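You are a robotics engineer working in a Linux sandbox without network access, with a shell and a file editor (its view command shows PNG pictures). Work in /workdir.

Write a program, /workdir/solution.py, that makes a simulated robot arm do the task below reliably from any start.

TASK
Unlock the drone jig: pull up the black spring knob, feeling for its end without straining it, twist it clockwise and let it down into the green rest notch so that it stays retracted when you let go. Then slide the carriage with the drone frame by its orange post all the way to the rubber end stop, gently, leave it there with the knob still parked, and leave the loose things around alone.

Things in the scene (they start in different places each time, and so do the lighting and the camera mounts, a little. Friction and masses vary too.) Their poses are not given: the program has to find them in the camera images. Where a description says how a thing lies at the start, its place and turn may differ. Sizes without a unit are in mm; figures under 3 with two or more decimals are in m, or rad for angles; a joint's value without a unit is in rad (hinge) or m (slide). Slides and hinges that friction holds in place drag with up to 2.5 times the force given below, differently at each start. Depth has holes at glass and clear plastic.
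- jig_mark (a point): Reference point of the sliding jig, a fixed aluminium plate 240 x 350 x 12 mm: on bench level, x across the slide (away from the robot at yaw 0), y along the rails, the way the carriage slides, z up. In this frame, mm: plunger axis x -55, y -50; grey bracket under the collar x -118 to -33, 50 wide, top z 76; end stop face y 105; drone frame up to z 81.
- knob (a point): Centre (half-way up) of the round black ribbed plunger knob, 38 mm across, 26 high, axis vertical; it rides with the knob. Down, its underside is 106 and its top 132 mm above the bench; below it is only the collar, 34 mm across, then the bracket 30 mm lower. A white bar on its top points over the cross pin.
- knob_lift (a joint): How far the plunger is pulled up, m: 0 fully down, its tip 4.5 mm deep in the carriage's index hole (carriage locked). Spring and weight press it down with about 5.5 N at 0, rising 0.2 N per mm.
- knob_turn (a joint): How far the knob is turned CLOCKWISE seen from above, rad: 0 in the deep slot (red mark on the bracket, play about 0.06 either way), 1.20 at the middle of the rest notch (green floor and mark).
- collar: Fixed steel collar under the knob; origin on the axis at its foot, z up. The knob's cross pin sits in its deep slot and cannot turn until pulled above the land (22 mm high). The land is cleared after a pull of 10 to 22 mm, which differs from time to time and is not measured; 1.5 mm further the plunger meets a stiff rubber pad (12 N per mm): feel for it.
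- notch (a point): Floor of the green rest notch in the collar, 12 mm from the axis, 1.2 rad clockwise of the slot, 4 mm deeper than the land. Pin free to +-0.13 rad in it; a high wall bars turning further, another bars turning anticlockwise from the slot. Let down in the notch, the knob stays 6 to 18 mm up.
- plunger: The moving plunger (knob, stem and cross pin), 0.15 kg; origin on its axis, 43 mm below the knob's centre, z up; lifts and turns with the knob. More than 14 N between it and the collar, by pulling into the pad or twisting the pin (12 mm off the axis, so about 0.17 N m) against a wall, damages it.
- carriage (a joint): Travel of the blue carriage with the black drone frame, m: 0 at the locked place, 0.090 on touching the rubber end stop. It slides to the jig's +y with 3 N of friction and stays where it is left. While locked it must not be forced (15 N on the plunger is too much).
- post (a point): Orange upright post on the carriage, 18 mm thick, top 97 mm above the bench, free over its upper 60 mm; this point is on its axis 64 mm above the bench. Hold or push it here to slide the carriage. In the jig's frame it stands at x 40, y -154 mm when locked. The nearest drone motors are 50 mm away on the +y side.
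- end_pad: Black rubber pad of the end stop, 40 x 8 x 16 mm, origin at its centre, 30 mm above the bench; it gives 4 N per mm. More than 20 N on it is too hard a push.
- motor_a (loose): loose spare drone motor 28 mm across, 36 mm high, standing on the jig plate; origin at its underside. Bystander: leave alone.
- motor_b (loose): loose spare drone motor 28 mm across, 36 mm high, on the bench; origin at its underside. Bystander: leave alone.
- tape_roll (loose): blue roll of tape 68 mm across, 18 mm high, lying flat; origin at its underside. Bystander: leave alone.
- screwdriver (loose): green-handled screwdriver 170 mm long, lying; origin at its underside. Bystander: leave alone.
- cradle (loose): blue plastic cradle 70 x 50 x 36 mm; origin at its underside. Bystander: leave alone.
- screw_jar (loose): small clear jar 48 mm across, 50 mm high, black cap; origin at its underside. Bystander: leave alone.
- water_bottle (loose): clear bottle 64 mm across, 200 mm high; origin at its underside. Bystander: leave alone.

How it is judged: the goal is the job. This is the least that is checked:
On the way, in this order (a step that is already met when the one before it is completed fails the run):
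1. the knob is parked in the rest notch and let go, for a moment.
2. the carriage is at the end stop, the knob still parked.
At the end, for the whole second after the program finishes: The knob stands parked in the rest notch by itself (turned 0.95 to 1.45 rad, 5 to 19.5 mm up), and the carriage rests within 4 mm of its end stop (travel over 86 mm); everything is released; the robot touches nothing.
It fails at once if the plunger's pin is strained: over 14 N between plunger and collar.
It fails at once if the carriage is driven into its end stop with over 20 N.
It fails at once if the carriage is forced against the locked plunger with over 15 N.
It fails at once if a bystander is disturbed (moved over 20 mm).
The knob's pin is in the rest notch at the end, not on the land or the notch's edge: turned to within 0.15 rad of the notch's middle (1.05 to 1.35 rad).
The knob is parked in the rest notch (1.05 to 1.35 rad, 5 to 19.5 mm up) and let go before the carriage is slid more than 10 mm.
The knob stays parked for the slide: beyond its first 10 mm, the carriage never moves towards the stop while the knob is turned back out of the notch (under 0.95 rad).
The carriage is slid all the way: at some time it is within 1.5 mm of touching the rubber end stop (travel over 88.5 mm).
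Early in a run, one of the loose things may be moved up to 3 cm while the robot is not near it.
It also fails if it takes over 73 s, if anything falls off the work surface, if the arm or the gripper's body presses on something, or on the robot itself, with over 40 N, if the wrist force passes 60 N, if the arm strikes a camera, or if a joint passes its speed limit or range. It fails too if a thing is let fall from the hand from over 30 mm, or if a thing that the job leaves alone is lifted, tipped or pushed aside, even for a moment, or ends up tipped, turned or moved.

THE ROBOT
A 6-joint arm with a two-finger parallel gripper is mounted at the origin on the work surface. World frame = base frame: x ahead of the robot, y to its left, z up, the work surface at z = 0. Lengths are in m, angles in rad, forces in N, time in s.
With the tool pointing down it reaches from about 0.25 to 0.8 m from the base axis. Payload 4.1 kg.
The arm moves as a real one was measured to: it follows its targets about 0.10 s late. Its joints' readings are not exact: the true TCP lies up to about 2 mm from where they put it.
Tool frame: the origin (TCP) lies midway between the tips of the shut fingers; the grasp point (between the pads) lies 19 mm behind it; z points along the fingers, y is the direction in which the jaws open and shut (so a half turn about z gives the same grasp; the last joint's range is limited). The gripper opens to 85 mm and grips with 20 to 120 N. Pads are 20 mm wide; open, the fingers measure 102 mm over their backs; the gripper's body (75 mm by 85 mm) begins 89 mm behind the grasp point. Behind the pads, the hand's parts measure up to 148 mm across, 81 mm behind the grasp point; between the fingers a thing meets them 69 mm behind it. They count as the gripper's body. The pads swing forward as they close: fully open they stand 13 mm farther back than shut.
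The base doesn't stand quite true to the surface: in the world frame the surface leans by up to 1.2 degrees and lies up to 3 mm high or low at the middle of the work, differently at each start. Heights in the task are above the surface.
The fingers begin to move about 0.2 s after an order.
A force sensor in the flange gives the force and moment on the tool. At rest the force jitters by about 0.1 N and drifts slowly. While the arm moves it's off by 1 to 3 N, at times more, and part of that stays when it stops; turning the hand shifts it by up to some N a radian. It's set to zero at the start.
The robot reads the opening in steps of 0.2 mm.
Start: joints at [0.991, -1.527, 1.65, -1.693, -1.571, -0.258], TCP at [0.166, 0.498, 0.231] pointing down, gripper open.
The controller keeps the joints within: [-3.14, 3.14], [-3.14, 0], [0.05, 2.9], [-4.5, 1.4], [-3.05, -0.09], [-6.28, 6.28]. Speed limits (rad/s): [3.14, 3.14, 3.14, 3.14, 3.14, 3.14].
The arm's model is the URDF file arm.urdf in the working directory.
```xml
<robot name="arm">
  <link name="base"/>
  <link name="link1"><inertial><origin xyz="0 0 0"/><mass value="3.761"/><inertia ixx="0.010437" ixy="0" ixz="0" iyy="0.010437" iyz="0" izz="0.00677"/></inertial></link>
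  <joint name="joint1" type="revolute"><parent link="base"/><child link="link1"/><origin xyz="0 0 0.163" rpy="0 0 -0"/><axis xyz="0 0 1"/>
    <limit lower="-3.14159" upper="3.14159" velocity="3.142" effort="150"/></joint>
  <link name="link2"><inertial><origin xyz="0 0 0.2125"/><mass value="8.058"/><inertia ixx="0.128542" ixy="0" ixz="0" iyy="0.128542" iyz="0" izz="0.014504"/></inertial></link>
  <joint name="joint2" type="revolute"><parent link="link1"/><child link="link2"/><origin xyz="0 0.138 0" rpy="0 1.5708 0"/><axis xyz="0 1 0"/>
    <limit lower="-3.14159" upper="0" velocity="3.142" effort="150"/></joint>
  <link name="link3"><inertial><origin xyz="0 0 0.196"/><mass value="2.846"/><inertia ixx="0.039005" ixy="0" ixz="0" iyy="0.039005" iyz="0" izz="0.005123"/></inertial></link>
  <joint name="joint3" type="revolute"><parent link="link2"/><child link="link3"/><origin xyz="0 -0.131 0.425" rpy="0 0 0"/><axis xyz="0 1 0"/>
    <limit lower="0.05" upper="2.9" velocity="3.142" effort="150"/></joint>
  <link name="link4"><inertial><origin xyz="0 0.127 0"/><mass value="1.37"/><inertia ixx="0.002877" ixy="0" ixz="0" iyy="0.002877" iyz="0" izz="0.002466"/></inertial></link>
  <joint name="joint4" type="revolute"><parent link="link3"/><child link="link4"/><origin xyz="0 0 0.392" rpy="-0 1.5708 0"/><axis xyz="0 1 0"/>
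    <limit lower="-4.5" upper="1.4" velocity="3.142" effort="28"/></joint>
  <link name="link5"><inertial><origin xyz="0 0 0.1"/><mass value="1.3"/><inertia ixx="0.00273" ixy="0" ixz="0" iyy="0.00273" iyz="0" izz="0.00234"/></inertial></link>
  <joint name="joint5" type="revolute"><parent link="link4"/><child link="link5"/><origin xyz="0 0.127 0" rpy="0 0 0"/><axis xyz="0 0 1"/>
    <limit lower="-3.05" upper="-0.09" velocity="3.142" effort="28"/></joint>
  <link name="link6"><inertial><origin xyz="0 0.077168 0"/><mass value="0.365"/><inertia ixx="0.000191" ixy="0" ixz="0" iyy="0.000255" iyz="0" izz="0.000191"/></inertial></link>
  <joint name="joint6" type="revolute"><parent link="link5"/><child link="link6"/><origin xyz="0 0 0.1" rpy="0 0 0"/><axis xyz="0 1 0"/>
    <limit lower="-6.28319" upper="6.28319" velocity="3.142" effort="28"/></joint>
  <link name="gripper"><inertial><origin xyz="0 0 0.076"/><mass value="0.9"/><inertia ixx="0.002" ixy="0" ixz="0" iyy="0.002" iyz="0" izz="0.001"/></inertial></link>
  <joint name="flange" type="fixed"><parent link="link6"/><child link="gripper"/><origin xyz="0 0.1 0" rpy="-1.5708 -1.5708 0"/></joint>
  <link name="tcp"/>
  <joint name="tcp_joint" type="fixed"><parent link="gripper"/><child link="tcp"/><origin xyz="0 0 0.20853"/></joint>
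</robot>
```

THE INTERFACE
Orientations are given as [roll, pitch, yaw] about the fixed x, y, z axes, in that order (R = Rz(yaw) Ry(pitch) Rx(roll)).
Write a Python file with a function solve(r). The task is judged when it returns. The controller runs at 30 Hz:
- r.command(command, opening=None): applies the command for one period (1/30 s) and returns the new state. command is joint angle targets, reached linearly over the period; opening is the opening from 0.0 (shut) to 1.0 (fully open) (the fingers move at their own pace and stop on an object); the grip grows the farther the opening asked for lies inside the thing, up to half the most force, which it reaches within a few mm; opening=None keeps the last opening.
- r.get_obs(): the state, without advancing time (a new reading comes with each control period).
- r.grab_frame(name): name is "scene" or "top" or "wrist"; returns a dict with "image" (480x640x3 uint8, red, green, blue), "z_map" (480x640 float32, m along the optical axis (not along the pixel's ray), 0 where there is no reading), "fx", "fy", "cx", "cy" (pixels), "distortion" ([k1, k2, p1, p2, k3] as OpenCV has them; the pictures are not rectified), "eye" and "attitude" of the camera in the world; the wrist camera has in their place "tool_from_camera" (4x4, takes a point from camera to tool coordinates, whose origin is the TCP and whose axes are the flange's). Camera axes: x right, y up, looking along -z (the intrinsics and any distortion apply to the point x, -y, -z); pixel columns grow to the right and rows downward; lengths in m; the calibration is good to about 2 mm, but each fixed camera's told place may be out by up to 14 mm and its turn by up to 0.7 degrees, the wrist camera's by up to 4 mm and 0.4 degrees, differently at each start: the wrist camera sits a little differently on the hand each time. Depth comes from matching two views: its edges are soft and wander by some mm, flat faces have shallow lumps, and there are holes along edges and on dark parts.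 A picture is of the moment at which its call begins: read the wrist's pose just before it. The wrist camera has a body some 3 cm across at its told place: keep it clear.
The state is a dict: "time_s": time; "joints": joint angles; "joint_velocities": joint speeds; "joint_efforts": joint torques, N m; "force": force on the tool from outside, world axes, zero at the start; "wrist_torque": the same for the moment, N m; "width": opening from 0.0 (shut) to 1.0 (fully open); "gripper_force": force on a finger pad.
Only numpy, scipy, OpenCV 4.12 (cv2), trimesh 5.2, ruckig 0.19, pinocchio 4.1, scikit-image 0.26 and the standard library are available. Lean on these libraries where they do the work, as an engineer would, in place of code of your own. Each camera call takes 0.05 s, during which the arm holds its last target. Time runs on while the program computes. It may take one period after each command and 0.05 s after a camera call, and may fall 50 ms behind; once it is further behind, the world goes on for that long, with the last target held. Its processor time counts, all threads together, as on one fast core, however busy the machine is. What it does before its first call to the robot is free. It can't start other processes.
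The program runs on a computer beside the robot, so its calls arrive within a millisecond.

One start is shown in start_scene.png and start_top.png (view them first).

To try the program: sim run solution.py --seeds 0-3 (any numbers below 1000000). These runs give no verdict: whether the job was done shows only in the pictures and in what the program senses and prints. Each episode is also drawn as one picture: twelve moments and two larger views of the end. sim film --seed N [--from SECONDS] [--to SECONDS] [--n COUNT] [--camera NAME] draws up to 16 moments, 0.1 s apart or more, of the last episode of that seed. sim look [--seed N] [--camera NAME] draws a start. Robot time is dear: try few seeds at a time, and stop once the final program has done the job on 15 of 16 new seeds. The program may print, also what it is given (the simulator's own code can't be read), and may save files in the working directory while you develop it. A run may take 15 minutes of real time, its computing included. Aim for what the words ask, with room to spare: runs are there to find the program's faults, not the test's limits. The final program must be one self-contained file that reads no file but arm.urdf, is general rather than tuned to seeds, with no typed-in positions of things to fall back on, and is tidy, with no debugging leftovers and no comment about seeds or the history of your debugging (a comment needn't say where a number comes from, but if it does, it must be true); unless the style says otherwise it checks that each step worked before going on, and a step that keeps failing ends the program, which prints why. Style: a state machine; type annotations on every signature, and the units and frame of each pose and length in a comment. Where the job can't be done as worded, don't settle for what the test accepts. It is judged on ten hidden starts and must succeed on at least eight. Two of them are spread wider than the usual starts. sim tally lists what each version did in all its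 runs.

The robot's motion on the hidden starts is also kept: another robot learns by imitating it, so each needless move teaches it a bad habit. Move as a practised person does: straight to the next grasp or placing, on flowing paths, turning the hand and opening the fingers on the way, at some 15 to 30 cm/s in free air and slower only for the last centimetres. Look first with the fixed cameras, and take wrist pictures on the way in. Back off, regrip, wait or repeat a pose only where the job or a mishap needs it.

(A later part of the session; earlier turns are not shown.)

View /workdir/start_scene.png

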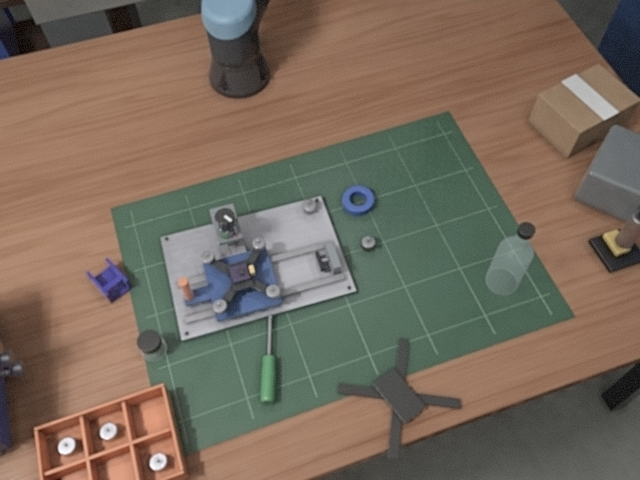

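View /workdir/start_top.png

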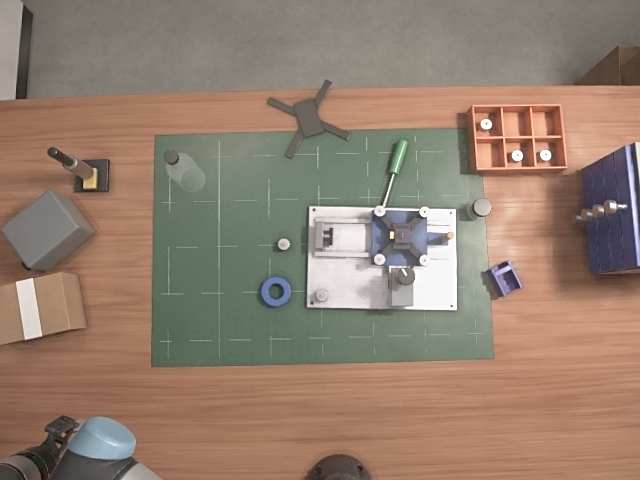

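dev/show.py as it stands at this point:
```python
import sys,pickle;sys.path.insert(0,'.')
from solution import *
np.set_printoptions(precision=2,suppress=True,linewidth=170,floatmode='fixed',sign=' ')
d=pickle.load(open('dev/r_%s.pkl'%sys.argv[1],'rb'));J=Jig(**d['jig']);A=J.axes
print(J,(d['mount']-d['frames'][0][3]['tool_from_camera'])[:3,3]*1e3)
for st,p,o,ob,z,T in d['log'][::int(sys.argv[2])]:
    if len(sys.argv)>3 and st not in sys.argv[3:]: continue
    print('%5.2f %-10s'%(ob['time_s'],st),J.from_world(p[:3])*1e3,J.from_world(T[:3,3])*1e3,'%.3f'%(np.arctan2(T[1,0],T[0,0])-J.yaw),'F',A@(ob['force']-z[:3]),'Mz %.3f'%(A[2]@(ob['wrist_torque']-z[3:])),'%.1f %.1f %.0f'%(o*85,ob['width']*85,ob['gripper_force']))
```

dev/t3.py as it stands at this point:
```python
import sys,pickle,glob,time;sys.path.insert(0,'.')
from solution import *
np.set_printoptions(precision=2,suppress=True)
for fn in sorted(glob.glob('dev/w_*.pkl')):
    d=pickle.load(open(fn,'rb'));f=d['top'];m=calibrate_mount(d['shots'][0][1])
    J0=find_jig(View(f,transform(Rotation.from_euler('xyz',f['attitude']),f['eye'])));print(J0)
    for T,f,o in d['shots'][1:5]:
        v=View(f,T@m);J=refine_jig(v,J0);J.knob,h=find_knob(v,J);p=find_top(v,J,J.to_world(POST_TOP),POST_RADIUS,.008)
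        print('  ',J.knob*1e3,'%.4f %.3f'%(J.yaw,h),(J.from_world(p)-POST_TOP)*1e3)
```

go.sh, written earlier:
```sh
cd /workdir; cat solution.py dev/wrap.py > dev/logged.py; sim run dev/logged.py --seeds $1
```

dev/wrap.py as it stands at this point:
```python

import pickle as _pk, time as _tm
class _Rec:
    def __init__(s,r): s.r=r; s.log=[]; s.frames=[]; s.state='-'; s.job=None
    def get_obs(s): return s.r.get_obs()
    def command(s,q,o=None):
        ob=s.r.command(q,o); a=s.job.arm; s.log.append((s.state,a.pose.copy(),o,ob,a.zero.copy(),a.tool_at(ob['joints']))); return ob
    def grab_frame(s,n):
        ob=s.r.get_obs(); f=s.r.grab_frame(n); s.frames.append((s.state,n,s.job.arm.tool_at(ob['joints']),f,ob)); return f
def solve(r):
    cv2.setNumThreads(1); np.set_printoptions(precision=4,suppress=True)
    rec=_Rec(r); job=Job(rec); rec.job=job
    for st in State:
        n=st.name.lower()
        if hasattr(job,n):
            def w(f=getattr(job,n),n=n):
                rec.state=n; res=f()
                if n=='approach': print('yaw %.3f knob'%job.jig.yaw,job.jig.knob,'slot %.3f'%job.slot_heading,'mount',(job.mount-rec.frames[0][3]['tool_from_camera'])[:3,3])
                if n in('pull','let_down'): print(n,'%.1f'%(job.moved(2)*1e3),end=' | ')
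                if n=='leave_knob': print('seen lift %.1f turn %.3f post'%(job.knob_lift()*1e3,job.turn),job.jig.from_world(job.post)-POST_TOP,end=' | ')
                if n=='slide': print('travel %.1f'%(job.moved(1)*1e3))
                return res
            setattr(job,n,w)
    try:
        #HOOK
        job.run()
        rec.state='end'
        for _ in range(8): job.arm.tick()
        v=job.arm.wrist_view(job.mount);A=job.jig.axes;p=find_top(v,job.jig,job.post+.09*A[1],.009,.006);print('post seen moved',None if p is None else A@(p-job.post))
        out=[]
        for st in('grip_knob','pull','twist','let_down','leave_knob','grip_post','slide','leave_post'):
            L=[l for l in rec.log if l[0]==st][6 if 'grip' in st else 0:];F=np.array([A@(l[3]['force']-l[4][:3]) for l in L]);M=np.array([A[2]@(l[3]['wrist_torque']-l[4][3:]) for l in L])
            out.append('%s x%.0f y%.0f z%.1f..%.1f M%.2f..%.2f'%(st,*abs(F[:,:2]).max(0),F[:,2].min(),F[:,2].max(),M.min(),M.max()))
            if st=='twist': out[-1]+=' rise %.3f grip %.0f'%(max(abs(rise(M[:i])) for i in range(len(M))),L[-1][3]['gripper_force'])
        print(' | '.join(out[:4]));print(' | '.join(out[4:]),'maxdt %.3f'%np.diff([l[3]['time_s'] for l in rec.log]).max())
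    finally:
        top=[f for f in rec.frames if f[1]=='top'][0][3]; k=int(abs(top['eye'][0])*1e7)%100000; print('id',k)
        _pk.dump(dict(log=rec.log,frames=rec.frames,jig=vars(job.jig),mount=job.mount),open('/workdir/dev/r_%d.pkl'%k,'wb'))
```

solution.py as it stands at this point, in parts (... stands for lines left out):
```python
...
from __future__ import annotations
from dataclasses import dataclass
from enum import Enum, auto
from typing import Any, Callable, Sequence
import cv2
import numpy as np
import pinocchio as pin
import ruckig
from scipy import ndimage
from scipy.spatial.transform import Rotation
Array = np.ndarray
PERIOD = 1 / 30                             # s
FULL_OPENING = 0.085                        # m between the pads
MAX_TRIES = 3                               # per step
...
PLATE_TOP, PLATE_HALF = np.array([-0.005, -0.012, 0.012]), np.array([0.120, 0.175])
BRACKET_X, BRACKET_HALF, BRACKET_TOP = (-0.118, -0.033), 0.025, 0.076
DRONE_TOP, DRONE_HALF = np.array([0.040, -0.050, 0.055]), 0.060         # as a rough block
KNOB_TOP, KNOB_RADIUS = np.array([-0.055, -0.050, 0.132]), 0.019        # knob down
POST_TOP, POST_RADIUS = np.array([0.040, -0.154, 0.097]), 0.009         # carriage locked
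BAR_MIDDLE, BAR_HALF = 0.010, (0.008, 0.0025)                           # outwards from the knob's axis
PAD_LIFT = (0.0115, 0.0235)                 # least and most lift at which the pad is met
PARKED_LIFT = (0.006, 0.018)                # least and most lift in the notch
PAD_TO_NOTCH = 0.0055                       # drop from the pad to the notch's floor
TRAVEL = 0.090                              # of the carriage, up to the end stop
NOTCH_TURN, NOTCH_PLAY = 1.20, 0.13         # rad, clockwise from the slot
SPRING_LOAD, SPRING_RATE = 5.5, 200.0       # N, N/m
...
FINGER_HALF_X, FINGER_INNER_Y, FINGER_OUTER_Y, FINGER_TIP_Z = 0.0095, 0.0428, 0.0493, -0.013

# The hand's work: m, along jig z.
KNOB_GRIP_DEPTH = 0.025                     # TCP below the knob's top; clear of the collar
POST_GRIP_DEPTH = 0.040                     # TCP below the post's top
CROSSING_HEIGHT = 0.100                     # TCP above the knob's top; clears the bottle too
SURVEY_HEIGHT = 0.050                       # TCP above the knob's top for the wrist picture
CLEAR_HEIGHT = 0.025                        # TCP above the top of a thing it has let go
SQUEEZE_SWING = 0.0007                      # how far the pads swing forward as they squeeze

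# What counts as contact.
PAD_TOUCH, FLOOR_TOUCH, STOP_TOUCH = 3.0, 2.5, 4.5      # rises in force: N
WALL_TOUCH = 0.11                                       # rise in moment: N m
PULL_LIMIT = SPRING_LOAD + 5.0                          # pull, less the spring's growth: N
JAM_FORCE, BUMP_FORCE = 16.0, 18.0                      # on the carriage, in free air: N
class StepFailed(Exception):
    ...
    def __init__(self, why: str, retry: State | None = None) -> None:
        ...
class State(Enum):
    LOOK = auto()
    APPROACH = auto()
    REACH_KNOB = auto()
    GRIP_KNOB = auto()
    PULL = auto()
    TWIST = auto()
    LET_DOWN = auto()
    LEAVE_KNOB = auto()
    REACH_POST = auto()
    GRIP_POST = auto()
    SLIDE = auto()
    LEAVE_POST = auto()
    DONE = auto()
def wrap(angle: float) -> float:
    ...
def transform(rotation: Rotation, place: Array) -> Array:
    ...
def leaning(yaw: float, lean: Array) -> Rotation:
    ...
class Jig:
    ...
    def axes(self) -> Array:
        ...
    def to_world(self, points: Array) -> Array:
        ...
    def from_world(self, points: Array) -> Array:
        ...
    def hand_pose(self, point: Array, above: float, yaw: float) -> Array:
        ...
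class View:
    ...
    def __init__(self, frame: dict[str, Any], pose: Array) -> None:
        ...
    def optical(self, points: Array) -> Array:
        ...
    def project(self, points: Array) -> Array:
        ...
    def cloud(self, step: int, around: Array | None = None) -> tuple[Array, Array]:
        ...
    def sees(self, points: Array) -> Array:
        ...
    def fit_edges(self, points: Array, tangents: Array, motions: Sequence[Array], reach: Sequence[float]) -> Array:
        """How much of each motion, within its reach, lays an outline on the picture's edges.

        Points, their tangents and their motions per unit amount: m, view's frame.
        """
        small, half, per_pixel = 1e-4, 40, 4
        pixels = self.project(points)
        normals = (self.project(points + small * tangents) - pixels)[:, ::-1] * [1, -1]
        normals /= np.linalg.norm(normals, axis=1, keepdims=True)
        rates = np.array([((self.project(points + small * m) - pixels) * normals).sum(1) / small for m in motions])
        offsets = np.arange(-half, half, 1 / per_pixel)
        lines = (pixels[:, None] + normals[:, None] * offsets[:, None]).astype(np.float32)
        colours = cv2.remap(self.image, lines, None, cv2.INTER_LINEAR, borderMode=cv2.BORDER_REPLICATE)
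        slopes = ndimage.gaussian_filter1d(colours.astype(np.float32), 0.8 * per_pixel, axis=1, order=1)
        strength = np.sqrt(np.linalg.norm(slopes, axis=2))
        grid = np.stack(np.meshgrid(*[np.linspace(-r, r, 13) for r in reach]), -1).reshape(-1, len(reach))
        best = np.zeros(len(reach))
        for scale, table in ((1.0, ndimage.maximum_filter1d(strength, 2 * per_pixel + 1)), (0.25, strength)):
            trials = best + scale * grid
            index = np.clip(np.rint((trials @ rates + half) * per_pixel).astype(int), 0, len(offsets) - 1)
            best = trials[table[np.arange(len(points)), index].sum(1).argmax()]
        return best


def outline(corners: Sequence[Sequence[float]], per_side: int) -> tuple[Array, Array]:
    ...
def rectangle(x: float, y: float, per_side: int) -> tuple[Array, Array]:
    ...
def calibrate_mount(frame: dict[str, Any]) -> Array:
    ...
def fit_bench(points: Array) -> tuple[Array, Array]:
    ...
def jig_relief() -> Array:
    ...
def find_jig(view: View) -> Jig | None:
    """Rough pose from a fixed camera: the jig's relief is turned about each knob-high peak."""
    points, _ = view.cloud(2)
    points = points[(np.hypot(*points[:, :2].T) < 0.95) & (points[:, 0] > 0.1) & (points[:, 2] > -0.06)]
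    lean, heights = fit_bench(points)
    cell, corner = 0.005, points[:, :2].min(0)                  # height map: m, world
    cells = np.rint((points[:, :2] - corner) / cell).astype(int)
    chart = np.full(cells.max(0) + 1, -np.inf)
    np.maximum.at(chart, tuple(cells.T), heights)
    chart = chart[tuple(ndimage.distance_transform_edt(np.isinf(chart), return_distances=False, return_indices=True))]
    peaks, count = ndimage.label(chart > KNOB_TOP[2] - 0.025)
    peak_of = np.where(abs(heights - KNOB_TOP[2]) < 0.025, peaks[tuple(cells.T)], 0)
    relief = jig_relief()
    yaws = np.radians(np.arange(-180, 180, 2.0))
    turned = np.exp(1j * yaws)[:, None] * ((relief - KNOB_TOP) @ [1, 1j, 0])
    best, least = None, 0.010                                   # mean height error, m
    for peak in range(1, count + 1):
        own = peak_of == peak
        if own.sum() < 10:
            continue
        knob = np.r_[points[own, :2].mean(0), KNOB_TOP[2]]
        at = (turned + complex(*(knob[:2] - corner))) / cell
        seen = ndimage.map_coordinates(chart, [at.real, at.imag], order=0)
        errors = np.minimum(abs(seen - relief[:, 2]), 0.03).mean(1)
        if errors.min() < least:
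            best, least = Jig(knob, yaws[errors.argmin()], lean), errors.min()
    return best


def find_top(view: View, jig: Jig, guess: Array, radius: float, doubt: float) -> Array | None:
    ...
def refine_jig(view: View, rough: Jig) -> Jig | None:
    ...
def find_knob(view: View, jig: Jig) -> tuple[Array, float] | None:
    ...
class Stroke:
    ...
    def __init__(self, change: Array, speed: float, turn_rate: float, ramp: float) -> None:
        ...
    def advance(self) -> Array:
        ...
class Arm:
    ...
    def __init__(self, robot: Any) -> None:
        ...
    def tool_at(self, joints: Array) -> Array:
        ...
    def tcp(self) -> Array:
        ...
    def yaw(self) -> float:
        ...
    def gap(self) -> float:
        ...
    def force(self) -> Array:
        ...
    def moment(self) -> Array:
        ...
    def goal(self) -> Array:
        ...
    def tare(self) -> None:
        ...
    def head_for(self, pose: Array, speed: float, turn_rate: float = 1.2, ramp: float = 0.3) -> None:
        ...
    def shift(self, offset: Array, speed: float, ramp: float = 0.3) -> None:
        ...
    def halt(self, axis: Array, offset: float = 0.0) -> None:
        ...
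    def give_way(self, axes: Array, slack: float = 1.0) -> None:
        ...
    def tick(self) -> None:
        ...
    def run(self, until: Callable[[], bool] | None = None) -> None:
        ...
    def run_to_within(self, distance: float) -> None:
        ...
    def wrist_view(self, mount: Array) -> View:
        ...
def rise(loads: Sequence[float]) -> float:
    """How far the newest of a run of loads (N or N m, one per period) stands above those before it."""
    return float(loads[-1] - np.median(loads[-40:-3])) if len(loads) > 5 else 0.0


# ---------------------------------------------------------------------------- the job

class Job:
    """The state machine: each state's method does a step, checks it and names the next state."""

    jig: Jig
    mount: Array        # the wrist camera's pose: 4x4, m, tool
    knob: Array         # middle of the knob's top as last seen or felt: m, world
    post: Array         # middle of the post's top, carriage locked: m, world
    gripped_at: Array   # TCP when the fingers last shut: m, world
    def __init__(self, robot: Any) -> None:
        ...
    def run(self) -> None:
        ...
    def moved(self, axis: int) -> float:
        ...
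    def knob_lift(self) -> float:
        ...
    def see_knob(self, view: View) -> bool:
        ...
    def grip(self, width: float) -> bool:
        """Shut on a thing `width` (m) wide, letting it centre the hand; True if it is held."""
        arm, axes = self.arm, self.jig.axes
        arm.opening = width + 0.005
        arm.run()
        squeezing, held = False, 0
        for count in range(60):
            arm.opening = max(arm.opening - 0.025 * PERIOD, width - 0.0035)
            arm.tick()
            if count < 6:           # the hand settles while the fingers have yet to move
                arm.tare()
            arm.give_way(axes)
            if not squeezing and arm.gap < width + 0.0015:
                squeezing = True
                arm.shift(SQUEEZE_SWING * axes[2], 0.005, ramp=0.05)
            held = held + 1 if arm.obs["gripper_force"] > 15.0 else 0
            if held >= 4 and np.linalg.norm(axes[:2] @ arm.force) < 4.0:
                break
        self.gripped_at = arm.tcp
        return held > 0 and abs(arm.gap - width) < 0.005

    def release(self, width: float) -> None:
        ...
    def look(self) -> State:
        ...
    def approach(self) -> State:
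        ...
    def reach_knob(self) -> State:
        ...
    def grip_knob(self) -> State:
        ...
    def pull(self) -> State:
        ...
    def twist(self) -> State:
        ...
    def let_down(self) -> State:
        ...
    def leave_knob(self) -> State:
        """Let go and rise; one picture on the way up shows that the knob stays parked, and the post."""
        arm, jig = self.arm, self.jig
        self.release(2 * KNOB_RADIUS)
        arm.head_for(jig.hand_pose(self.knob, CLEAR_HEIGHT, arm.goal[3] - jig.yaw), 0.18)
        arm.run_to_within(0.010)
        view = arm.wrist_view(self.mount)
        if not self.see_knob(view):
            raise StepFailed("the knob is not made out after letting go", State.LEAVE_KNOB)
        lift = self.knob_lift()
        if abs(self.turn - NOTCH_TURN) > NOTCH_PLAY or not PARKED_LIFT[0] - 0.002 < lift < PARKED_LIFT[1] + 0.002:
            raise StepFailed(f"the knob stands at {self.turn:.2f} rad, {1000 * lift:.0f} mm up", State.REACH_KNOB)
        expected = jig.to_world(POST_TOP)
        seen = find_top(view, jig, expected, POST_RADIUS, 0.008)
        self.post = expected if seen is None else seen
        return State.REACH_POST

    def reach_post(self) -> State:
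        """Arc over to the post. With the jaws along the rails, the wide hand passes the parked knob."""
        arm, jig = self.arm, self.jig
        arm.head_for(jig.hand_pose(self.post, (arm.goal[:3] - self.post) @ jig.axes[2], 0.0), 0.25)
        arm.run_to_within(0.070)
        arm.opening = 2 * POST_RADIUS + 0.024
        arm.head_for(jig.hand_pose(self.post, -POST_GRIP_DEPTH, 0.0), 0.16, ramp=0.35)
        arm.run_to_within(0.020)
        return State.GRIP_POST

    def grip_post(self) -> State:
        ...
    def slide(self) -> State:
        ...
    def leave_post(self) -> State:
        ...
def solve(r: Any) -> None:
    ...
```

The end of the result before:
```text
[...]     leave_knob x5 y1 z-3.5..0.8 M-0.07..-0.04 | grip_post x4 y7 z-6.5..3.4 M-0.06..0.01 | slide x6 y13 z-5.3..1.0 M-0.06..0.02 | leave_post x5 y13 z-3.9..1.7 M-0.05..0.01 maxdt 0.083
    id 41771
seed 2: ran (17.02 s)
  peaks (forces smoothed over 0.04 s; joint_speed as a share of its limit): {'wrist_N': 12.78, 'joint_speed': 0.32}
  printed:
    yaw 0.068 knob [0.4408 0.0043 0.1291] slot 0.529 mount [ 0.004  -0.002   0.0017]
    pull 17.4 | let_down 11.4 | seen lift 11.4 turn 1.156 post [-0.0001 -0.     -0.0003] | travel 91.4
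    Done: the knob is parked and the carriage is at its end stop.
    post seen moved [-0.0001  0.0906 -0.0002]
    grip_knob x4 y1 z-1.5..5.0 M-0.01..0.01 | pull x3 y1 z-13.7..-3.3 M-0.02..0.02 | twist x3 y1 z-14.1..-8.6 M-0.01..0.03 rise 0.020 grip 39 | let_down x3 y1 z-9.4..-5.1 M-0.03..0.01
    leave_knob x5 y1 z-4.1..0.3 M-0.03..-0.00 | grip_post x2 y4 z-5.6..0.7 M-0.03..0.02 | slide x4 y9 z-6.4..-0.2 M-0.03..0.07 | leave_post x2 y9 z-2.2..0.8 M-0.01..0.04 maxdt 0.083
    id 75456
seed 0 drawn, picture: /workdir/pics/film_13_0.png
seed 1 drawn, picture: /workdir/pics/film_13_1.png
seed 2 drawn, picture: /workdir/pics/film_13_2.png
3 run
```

```bash
cd /workdir; python dev/show.py 13576 1 grip_post | tail -22; python dev/show.py 41771 2 slide leave_post | cut -c1-130| head -42
python - <<'E'
s=open('solution.py').read()
i=s.index("        for scale, table in");j=s.index("        return best\n\n\ndef outline")
s=s[:i]+'''        rows = np.arange(len(points))
        for scale in (1.0, 0.4, 0.1):
            trials = best + scale * grid
            part, index = np.modf(np.clip((trials @ rates + half) * per_pixel, 0, len(offsets) - 2))
            index = index.astype(int)
            best = trials[(strength[rows, index] * (1 - part) + strength[rows, index + 1] * part).sum(1).argmax()]
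'''+s[j:]
open('solution.py','w').write(s)
E
python dev/t3.py
cat > dev/t5.py <<'E'
import sys,pickle,glob,time;sys.path.insert(0,'.')
from solution import *
np.set_printoptions(precision=2,suppress=True);cv2.setNumThreads(1)
for fn in sorted(glob.glob('dev/r_*.pkl')):
    d=pickle.load(open(fn,'rb'));F=d['frames'];f=F[1][3];m=calibrate_mount(F[0][3])
    J=find_jig(View(f,transform(Rotation.from_euler('xyz',f['attitude']),f['eye'])))
    t=time.time();v=View(F[2][3],F[2][2]@m);J=refine_jig(v,J);J.knob,h=find_knob(v,J);t=time.time()-t
    k,h2=find_knob(View(F[3][3],F[3][2]@m),J)
    print(fn,(m-F[0][3]['tool_from_camera'])[:3,3]*1e3,(calibrate_mount(F[2][3])-m)[:3,3]*1e3,'%.3f %.3f %.3f'%(J.yaw,h,h-h2),(J.from_world(k)-KNOB_TOP)*1e3,'%.3f'%t)
E
python dev/t5.py
```

```text
12.30 grip_post  [  40.21 -151.52   57.86] [  40.03 -151.56   63.82] 0.000 F [ 2.86 -4.11 -0.78] Mz -0.049 23.0 41.9 0
12.33 grip_post  [  40.21 -151.52   57.17] [  40.03 -151.60   61.24] -0.000 F [ 3.22 -3.79  0.26] Mz -0.061 23.0 41.9 0
12.37 grip_post  [  40.21 -151.52   56.91] [  39.99 -151.59   59.37] 0.000 F [ 3.25 -4.02 -0.47] Mz -0.049 23.0 38.5 0
12.40 grip_post  [  40.21 -151.52   56.88] [  40.07 -151.59   58.25] -0.000 F [ 2.77 -4.39 -0.34] Mz -0.055 23.0 33.6 0
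12.43 grip_post  [  40.21 -151.52   56.88] [  40.04 -151.58   57.50] 0.000 F [ 2.97 -4.14 -0.18] Mz -0.055 23.0 28.7 0
12.47 grip_post  [  40.21 -151.52   56.88] [  40.09 -151.70   57.11] 0.000 F [  1.19 -14.21   5.90] Mz -0.069 22.2 24.2 4
12.50 grip_post  [  40.20 -151.57   56.90] [  40.18 -151.88   56.99] -0.000 F [ 0.12 -2.05  2.46] Mz -0.004 21.3 23.1 2
12.53 grip_post  [  40.20 -151.57   56.91] [  40.21 -151.97   56.92] -0.000 F [-0.15 -0.40  1.23] Mz -0.007 20.5 23.1 2
12.57 grip_post  [  40.20 -151.57   56.91] [  40.23 -151.96   56.93] -0.000 F [-0.10  0.56  0.08] Mz -0.004 19.7 23.1 2
12.60 grip_post  [  40.20 -151.56   56.91] [  40.26 -151.96   56.96] -0.000 F [ 0.43  1.58 -0.63] Mz -0.006 18.8 23.1 2
12.63 grip_post  [  40.20 -151.56   56.91] [  40.24 -151.96   56.96] -0.000 F [-0.35  0.04  0.14] Mz 0.003 18.0 23.1 2
12.67 grip_post  [  40.20 -151.56   56.91] [  40.25 -152.02   56.95] -0.000 F [-0.18 -0.32 -0.03] Mz 0.012 17.2 22.3 2
12.70 grip_post  [  40.20 -151.56   56.91] [  40.29 -152.04   56.98] -0.000 F [ 0.17  0.34 -0.22] Mz 0.000 16.3 21.4 2
12.73 grip_post  [  40.20 -151.56   56.91] [  40.31 -152.06   56.97] -0.000 F [-0.13  0.12 -0.08] Mz 0.008 15.5 20.5 2
12.77 grip_post  [  40.20 -151.56   56.91] [  40.29 -152.04   56.97] -0.000 F [ 0.29  0.26  0.06] Mz 0.005 14.7 19.9 2
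12.80 grip_post  [  40.20 -151.56   56.91] [  40.30 -152.03   56.96] -0.000 F [ 0.25  0.64 -0.16] Mz 0.007 14.5 19.0 2
12.83 grip_post  [  40.20 -151.56   56.95] [  40.31 -152.04   56.99] -0.000 F [ 0.43  0.36 -0.05] Mz 0.013 14.5 18.2 2
12.87 grip_post  [  40.20 -151.56   57.11] [  40.33 -152.03   57.02] -0.000 F [-0.34 -0.53  0.97] Mz 0.004 14.5 17.3 9
12.90 grip_post  [  40.20 -151.56   57.28] [  40.37 -151.99   57.13] -0.000 F [-0.30 -0.33  0.76] Mz -0.000 14.5 16.9 20
12.93 grip_post  [  40.20 -151.56   57.45] [  40.29 -151.99   57.19] -0.000 F [ 0.25 -0.35 -1.15] Mz 0.008 14.5 16.3 32
12.97 grip_post  [  40.20 -151.56   57.59] [  40.29 -152.03   57.28] -0.000 F [ 1.37 -0.38 -2.90] Mz -0.001 14.5 15.6 44
13.00 grip_post  [  40.21 -151.56   57.59] [  40.25 -152.01   57.32] -0.000 F [ 3.02  0.35 -6.44] Mz -0.002 14.5 15.4 47
Jig(knob=array([ 0.46, -0.02,  0.13]), yaw=np.float64(-0.7163716191709517), lean=array([-0.00,  0.01])) [ 2.75  1.25  2.50]
13.23 slide      [  39.62 -153.99   57.26] [  39.62 -154.60   57.17] -0.000 F [ 1.11 -3.51 -2.80] Mz -0.032 14.5 15.4 47
13.30 slide      [  39.62 -152.92   57.25] [  39.61 -154.45   57.15] -0.000 F [-0.32 -6.48 -0.90] Mz -0.015 14.5 15.4 48
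13.37 slide      [  39.62 -150.87   57.25] [  39.58 -153.81   57.12] -0.001 F [-0.17 -7.44 -0.63] Mz -0.002 14.5 15.4 48
13.43 slide      [  39.62 -147.64   57.25] [  39.62 -152.16   57.15] -0.001 F [-0.38 -8.06 -1.16] Mz 0.001 14.5 15.4 48
13.50 slide      [  39.62 -143.21   57.25] [  39.64 -149.31   57.13] -0.001 F [-0.16 -8.67 -1.50] Mz 0.007 14.5 15.4 48
13.57 slide      [  39.62 -137.65   57.25] [  39.69 -145.32   57.15] -0.001 F [ 0.95 -9.14 -1.98] Mz -0.004 14.5 15.4 48
13.63 slide      [  39.62 -131.38   57.25] [  39.69 -140.22   57.11] -0.001 F [ 1.56 -9.26 -3.08] Mz -0.011 14.5 15.4 48
13.70 slide      [  39.62 -124.86   57.23] [  39.75 -134.32   57.07] -0.001 F [ 2.52 -9.21 -5.34] Mz -0.017 14.5 15.4 47
13.77 slide      [  39.63 -118.32   57.18] [  39.82 -127.97   57.02] -0.001 F [ 3.92 -8.50 -5.10] Mz -0.010 14.5 15.4 47
13.83 slide      [  39.66 -111.79   57.14] [  39.88 -121.47   57.05] -0.001 F [ 4.32 -8.77 -5.14] Mz -0.025 14.5 15.4 47
13.90 slide      [  39.70 -105.26   57.10] [  39.99 -114.94   57.04] -0.001 F [ 4.17 -8.71 -4.41] Mz -0.010 14.5 15.4 47
13.97 slide      [ 39.73 -98.72  57.06] [  40.06 -108.44   56.99] -0.001 F [ 3.87 -8.74 -4.17] Mz -0.008 14.5 15.4 47
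14.03 slide      [ 39.76 -92.20  57.03] [  40.14 -101.88   57.00] -0.001 F [ 4.76 -8.92 -4.13] Mz -0.002 14.5 15.4 47
14.10 slide      [ 39.81 -85.93  57.00] [ 40.23 -95.40  56.98] -0.001 F [ 4.79 -8.86 -3.79] Mz -0.005 14.5 15.4 47
14.17 slide      [ 39.85 -80.37  56.98] [ 40.31 -89.08  56.97] -0.001 F [ 5.82 -8.17 -2.72] Mz -0.017 14.5 15.4 47
14.23 slide      [ 39.91 -75.94  56.96] [ 40.40 -83.36  56.96] -0.001 F [ 5.56 -8.43 -3.06] Mz -0.032 14.5 15.4 48
14.30 slide      [ 39.96 -72.71  56.94] [ 40.47 -78.55  57.03] -0.001 F [ 5.64 -8.02 -3.13] Mz -0.059 14.5 15.4 48
14.37 slide      [ 40.01 -70.66  56.93] [ 40.50 -74.91  56.95] -0.001 F [ 4.87 -7.76 -2.29] Mz -0.038 14.5 15.4 48
14.43 slide      [ 40.05 -69.57  56.93] [ 40.56 -72.40  56.99] -0.001 F [ 4.80 -7.26 -2.58] Mz -0.035 14.5 15.4 48
14.50 slide      [ 40.09 -68.96  56.92] [ 40.60 -70.92  57.01] -0.001 F [ 4.29 -7.19 -2.44] Mz -0.036 14.5 15.4 48
14.57 slide      [ 40.13 -68.42  56.92] [ 40.62 -70.04  56.99] -0.001 F [ 4.34 -7.64 -1.77] Mz -0.028 14.5 15.4 48
14.63 slide      [ 40.16 -67.89  56.92] [ 40.61 -69.44  56.97] -0.001 F [ 4.57 -7.39 -1.63] Mz 0.005 14.5 15.4 48
14.70 slide      [ 40.20 -67.36  56.92] [ 40.64 -68.90  56.97] -0.001 F [ 4.21 -7.07 -1.26] Mz 0.008 14.5 15.4 48
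14.77 slide      [ 40.23 -66.82  56.92] [ 40.68 -68.34  56.99] -0.001 F [ 3.73 -7.29 -1.11] Mz 0.001 14.5 15.4 48
14.83 slide      [ 40.25 -66.29  56.92] [ 40.69 -67.79  56.97] -0.001 F [ 3.48 -7.30 -0.93] Mz -0.004 14.5 15.4 48
14.90 slide      [ 40.27 -65.76  56.92] [ 40.70 -67.26  56.96] -0.001 F [ 3.07 -7.32 -0.98] Mz 0.002 14.5 15.4 48
14.97 slide      [ 40.28 -65.22  56.92] [ 40.69 -66.74  56.97] -0.001 F [ 3.05 -7.61 -0.75] Mz -0.006 14.5 15.4 48
15.03 slide      [ 40.30 -64.69  56.92] [ 40.72 -66.19  56.98] -0.001 F [ 3.31 -7.75 -0.64] Mz -0.000 14.5 15.4 48
15.10 slide      [ 40.32 -64.16  56.92] [ 40.73 -65.68  56.98] -0.001 F [ 3.43 -8.14 -0.48] Mz -0.005 14.5 15.4 48
15.17 slide      [ 40.34 -63.62  56.92] [ 40.72 -65.17  56.95] -0.001 F [ 2.57 -9.18 -0.06] Mz -0.013 14.5 15.4 48
15.23 slide      [ 40.35 -63.09  56.92] [ 40.73 -64.76  56.95] -0.001 F [  1.91 -10.47   0.60] Mz -0.002 14.5 15.4 48
15.30 slide      [ 40.35 -62.56  56.92] [ 40.74 -64.36  56.98] -0.001 F [  1.31 -11.93   0.75] Mz -0.004 14.5 15.4 48
15.37 leave_post [ 40.35 -64.15  56.92] [ 40.78 -63.98  56.99] -0.001 F [  1.80 -12.62   1.69] Mz -0.005 38.0 15.4 48
15.43 leave_post [ 40.35 -64.15  56.92] [ 40.78 -64.23  57.01] -0.001 F [ 4.06 -3.89 -2.02] Mz -0.017 38.0 15.4 48
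15.50 leave_post [ 40.35 -64.15  56.92] [ 40.75 -64.30  56.96] -0.001 F [ 5.14 -1.12 -3.81] Mz -0.047 38.0 15.4 47
15.57 leave_post [ 40.35 -64.15  56.92] [ 40.62 -64.30  56.85] -0.000 F [ 0.02 -1.04 -1.75] Mz -0.003 38.0 19.0 0
15.63 leave_post [ 40.35 -64.15  56.97] [ 40.35 -64.19  56.87] -0.000 F [ 0.32 -0.65 -1.17] Mz -0.008 38.0 28.9 0
15.70 leave_post [ 40.35 -64.15  58.42] [ 40.29 -64.21  57.01] -0.000 F [ 0.46 -0.90 -1.45] Mz -0.003 38.0 37.4 0
15.77 leave_post [ 40.35 -64.15  63.42] [ 40.19 -64.19  58.22] -0.000 F [-0.03  0.19 -2.41] Mz -0.001 38.0 38.1 0
15.83 leave_post [ 40.35 -64.15  72.36] [ 40.07 -64.24  62.12] -0.000 F [ 0.30 -0.31 -2.35] Mz -0.013 38.0 38.1 0
15.90 leave_post [ 40.35 -64.15  83.92] [ 40.08 -64.22  69.70] -0.000 F [ 0.17  0.08 -2.98] Mz 0.006 38.0 38.1 0
Jig(knob=array([0.44, 0.15, 0.13]), yaw=np.float64(-0.5235987755982988), lean=array([0.01, 0.  ]))
   [431.17 150.9  136.06] -0.5129 0.636 [-0.58  0.51 -0.12]
   [430.91 150.76 136.06] -0.5116 0.627 [-0.51  0.24 -0.39]
   [430.69 150.62 135.82] -0.5116 0.630 [-0.55  0.96 -0.14]
   [431.06 150.23 135.89] -0.5103 0.623 [-0.82 -0.16 -0.08]
Jig(knob=array([0.45, 0.  , 0.13]), yaw=np.float64(-0.7330382858376184), lean=array([0.01, 0.02]))
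   [457.22 -16.59 132.57] -0.7144 0.567 [ 0.06 -0.53 -0.4 ]
   [457.06 -16.65 132.79] -0.7130 0.566 [-0.3  -0.27 -0.41]
   [456.93 -16.77 132.84] -0.7117 0.566 [ 0.76 -0.06 -0.54]
   [457.45 -16.8  132.88] -0.7144 0.566 [ 0.29 -0.63 -0.33]
Jig(knob=array([0.45, 0.01, 0.13]), yaw=np.float64(0.06981317007977318), lean=array([ 0.02, -0.01]))
   [440.01   4.15 129.13] 0.0698 0.590 [ 0.89 -0.02 -0.36]
   [439.96   4.3  129.24] 0.0725 0.587 [ 0.15 -0.29 -0.56]
   [439.98   4.38 129.32] 0.0725 0.589 [-0.03 -0.25 -0.41]
   [440.18   5.42 129.3 ] 0.0698 0.584 [ 0.47 -0.81 -0.26]
dev/r_13576.pkl [ 2.8  -2.5   3.42] [ 0.2  -0.3  -0.67] -0.520 0.638 1.197 [-0.05  0.83 14.2 ] 0.035
dev/r_41771.pkl [2.7  1.4  2.42] [-0.3  -0.1   0.67] -0.717 0.566 1.201 [-0.66  0.28 13.88] 0.033
dev/r_75456.pkl [ 3.9  -1.9   1.83] [-0.7   0.2   0.75] 0.070 0.584 1.195 [-1.44  0.57 11.43] 0.032
```

```bash
cd /workdir; head -8 dev/edit.py > dev/e2.py; cat >> dev/e2.py <<'E'
between("        expected = jig.to_world(POST_TOP)\n","        return State.REACH_POST","")
rep("one picture on the way up shows that the knob stays parked, and the post.","a picture on the way up shows whether the knob stays parked.")
between("        arm.head_for(jig.hand_pose(self.post, (arm","        return State.GRIP_POST",'''        expected = jig.to_world(POST_TOP)       # m, world
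        arm.head_for(jig.hand_pose(expected, (arm.goal[:3] - expected) @ jig.axes[2], 0.0), 0.25)
        arm.run_to_within(0.085)
        arm.opening = 2 * POST_RADIUS + 0.024
        arm.head_for(jig.hand_pose(expected, 0.005, 0.0), 0.15)
        arm.run_to_within(0.010)
        seen = find_top(arm.wrist_view(self.mount), jig, expected, POST_RADIUS, 0.005)
        arm.head_for(jig.hand_pose(expected if seen is None else seen, -POST_GRIP_DEPTH, 0.0), 0.11, ramp=0.25)
        arm.run_to_within(0.020)
''')
rep("    post: Array         # middle of the post's top, carriage locked: m, world\n","")
rep("arm.opening = width + 0.005","arm.opening = width + 0.006")
rep("SQUEEZE_SWING = 0.0007                      # how far the pads swing forward as they squeeze","SQUEEZE_SWING = 0.018                       # pads' forward swing as they squeeze, per m of width")
rep("SQUEEZE_SWING * axes[2]","SQUEEZE_SWING * width * axes[2]")
open('solution.py','w').write(s)
E
python dev/e2.py; sed -i "s/,job.jig.from_world(job.post)-POST_TOP,end/,end/; s/                if n=='slide'/                if n=='reach_post': job.post=job.arm.goal[:3]+POST_GRIP_DEPTH*job.jig.axes[2]; print(job.jig.from_world(job.post)-POST_TOP,end=' ')\n&/" dev/wrap.py; bash dev/go.sh 10-15
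```

```text
seed 10: ran (18.9 s)
  peaks (forces smoothed over 0.04 s; joint_speed as a share of its limit): {'wrist_N': 13.93, 'joint_speed': 0.32}
  printed:
    yaw -0.203 knob [ 0.4336 -0.0987  0.1336] slot 0.575 mount [ 0.0033  0.0012 -0.0002]
    pull 22.0 | let_down 16.0 | seen lift 15.9 turn 1.198 post | [-0.0018 -0.0012  0.0001] travel 91.7
    Done: the knob is parked and the carriage is at its end stop.
    post seen moved [ 0.002   0.0915 -0.0001]
    grip_knob x3 y1 z-4.2..1.1 M-0.01..0.02 | pull x4 y2 z-14.4..-4.3 M-0.03..0.01 | twist x3 y2 z-14.9..-9.4 M-0.02..0.04 rise 0.040 grip 39 | let_down x2 y2 z-10.2..-5.4 M-0.02..0.02
    leave_knob x2 y2 z-4.4..-0.2 M-0.03..0.00 | grip_post x1 y1 z-1.2..0.6 M-0.02..0.02 | slide x7 y12 z-5.9..-0.3 M-0.02..0.06 | leave_post x3 y12 z-1.9..0.9 M-0.00..0.04 maxdt 0.083
    id 22122
seed 11: ran (16.6 s)
  peaks (forces smoothed over 0.04 s; joint_speed as a share of its limit): {'wrist_N': 12.61, 'joint_speed': 0.32}
  printed:
    yaw -0.756 knob [ 0.4183 -0.0544  0.1269] slot 0.550 mount [ 0.0036 -0.0026  0.0018]
    pull 13.7 | let_down 7.7 | seen lift 7.4 turn 1.196 post | [-0.0012 -0.0003 -0.0011] travel 91.6
    Done: the knob is parked and the carriage is at its end stop.
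    post seen moved [0.0002 0.0912 0.0003]
    grip_knob x6 y2 z-2.9..5.7 M-0.01..0.02 | pull x3 y3 z-13.0..-3.8 M-0.02..0.02 | twist x3 y7 z-13.2..-7.4 M-0.00..0.04 rise 0.025 grip 40 | let_down x5 y6 z-8.4..-3.8 M-0.01..0.02
    leave_knob x6 y5 z-2.3..0.2 M-0.02..0.01 | grip_post x2 y3 z-1.1..1.5 M-0.02..0.01 | slide x5 y10 z-4.0..2.2 M-0.04..0.03 | leave_post x4 y10 z-1.9..2.1 M-0.02..0.01 maxdt 0.083
    id 5164
seed 12: ran (18.6 s)
  peaks (forces smoothed over 0.04 s; joint_speed as a share of its limit): {'wrist_N': 13.01, 'joint_speed': 0.32}
  printed:
    yaw -0.055 knob [0.4834 0.0677 0.1314] slot 0.595 mount [-0.0003 -0.0006  0.005 ]
    pull 22.5 | let_down 16.5 | seen lift 16.1 turn 1.193 post | [-0.0005 -0.0013 -0.0002] travel 91.9
    Done: the knob is parked and the carriage is at its end stop.
    post seen moved [0.0011 0.0917 0.0001]
    grip_knob x3 y1 z-2.8..2.8 M-0.01..0.02 | pull x2 y1 z-13.6..-3.2 M-0.03..0.03 | twist x2 y3 z-14.0..-9.4 M-0.00..0.04 rise 0.025 grip 39 | let_down x1 y3 z-10.1..-5.6 M0.00..0.04
    leave_knob x3 y3 z-4.4..0.3 M-0.01..0.03 | grip_post x1 y2 z-1.1..1.1 M-0.01..0.02 | slide x5 y13 z-4.5..-0.2 M-0.02..0.06 | leave_post x3 y12 z-1.8..0.9 M-0.03..0.04 maxdt 0.083
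    id 67770
seed 13: ran (17.33 s)
  peaks (forces smoothed over 0.04 s; joint_speed as a share of its limit): {'wrist_N': 12.5, 'joint_speed': 0.32}
  printed:
    yaw -0.185 knob [ 0.4894 -0.0619  0.1311] slot 0.572 mount [ 0.0011 -0.0034  0.0041]
    pull 16.3 | let_down 10.2 | seen lift 10.3 turn 1.209 post | [-0.0016 -0.001  -0.0003] travel 91.6
    Done: the knob is parked and the carriage is at its end stop.
    post seen moved [ 0.0009  0.0915 -0.0003]
    grip_knob x7 y2 z-1.1..6.4 M-0.02..0.03 | pull x3 y1 z-12.8..-2.0 M-0.01..0.04 | twist x3 y3 z-13.5..-8.3 M-0.05..0.04 rise 0.063 grip 39 | let_down x3 y3 z-8.9..-4.2 M-0.06..-0.03
    leave_knob x2 y3 z-3.1..0.4 M-0.07..-0.03 | grip_post x2 y2 z-0.8..0.5 M-0.07..0.01 | slide x6 y10 z-5.8..-0.7 M-0.02..0.06 | leave_post x2 y10 z-1.8..0.8 M-0.02..0.05 maxdt 0.083
    id 64944
seed 14: ran (17.37 s)
  peaks (forces smoothed over 0.04 s; joint_speed as a share of its limit): {'wrist_N': 12.95, 'joint_speed': 0.32}
  printed:
    yaw 0.205 knob [ 0.4577 -0.0755  0.1306] slot 0.580 mount [ 0.0025 -0.0018  0.0032]
    pull 16.0 | let_down 10.0 | seen lift 9.8 turn 1.201 post | [-0.0017 -0.0014 -0.0001] travel 91.5
    Done: the knob is parked and the carriage is at its end stop.
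    post seen moved [ 0.0012  0.0913 -0.    ]
    grip_knob x5 y3 z-1.9..5.7 M-0.01..0.03 | pull x2 y2 z-13.3..-2.9 M-0.00..0.03 | twist x2 y2 z-13.8..-7.8 M0.01..0.04 rise 0.023 grip 39 | let_down x2 y3 z-8.4..-4.1 M0.01..0.04
    leave_knob x5 y4 z-2.8..0.7 M-0.00..0.03 | grip_post x2 y6 z-0.4..4.2 M-0.01..0.02 | slide x6 y9 z-5.2..0.8 M-0.01..0.06 | leave_post x3 y9 z-2.7..1.9 M-0.02..0.05 maxdt 0.083
    id 61636
seed 15: ran (17.73 s)
  peaks (forces smoothed over 0.04 s; joint_speed as a share of its limit): {'wrist_N': 13.56, 'joint_speed': 0.32}
  printed:
    yaw -0.083 knob [ 0.4746 -0.0553  0.1284] slot 0.598 mount [0.0007 0.0026 0.0045]
    pull 17.6 | let_down 11.5 | seen lift 11.1 turn 1.204 post | [-0.0003 -0.0007 -0.0007] travel 91.8
    Done: the knob is parked and the carriage is at its end stop.
    post seen moved [0.0006 0.0917 0.0003]
    grip_knob x4 y1 z-2.7..4.0 M-0.02..0.01 | pull x3 y1 z-13.7..-2.9 M-0.01..0.03 | twist x3 y2 z-14.3..-8.1 M-0.04..0.04 rise 0.046 grip 38 | let_down x2 y1 z-9.0..-4.0 M-0.06..-0.03
    leave_knob x4 y2 z-3.0..0.8 M-0.08..-0.03 | grip_post x2 y2 z-0.8..0.8 M-0.07..0.01 | slide x5 y11 z-3.4..1.9 M-0.01..0.08 | leave_post x2 y11 z-2.5..3.2 M-0.01..0.05 maxdt 0.083
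    id 50043
seed 10 drawn, picture: /workdir/pics/film_19_10.png
seed 11 drawn, picture: /workdir/pics/film_19_11.png
seed 12 drawn, picture: /workdir/pics/film_19_12.png
seed 13 drawn, picture: /workdir/pics/film_19_13.png
seed 14 drawn, picture: /workdir/pics/film_19_14.png
seed 15 drawn, picture: /workdir/pics/film_19_15.png
6 run
```

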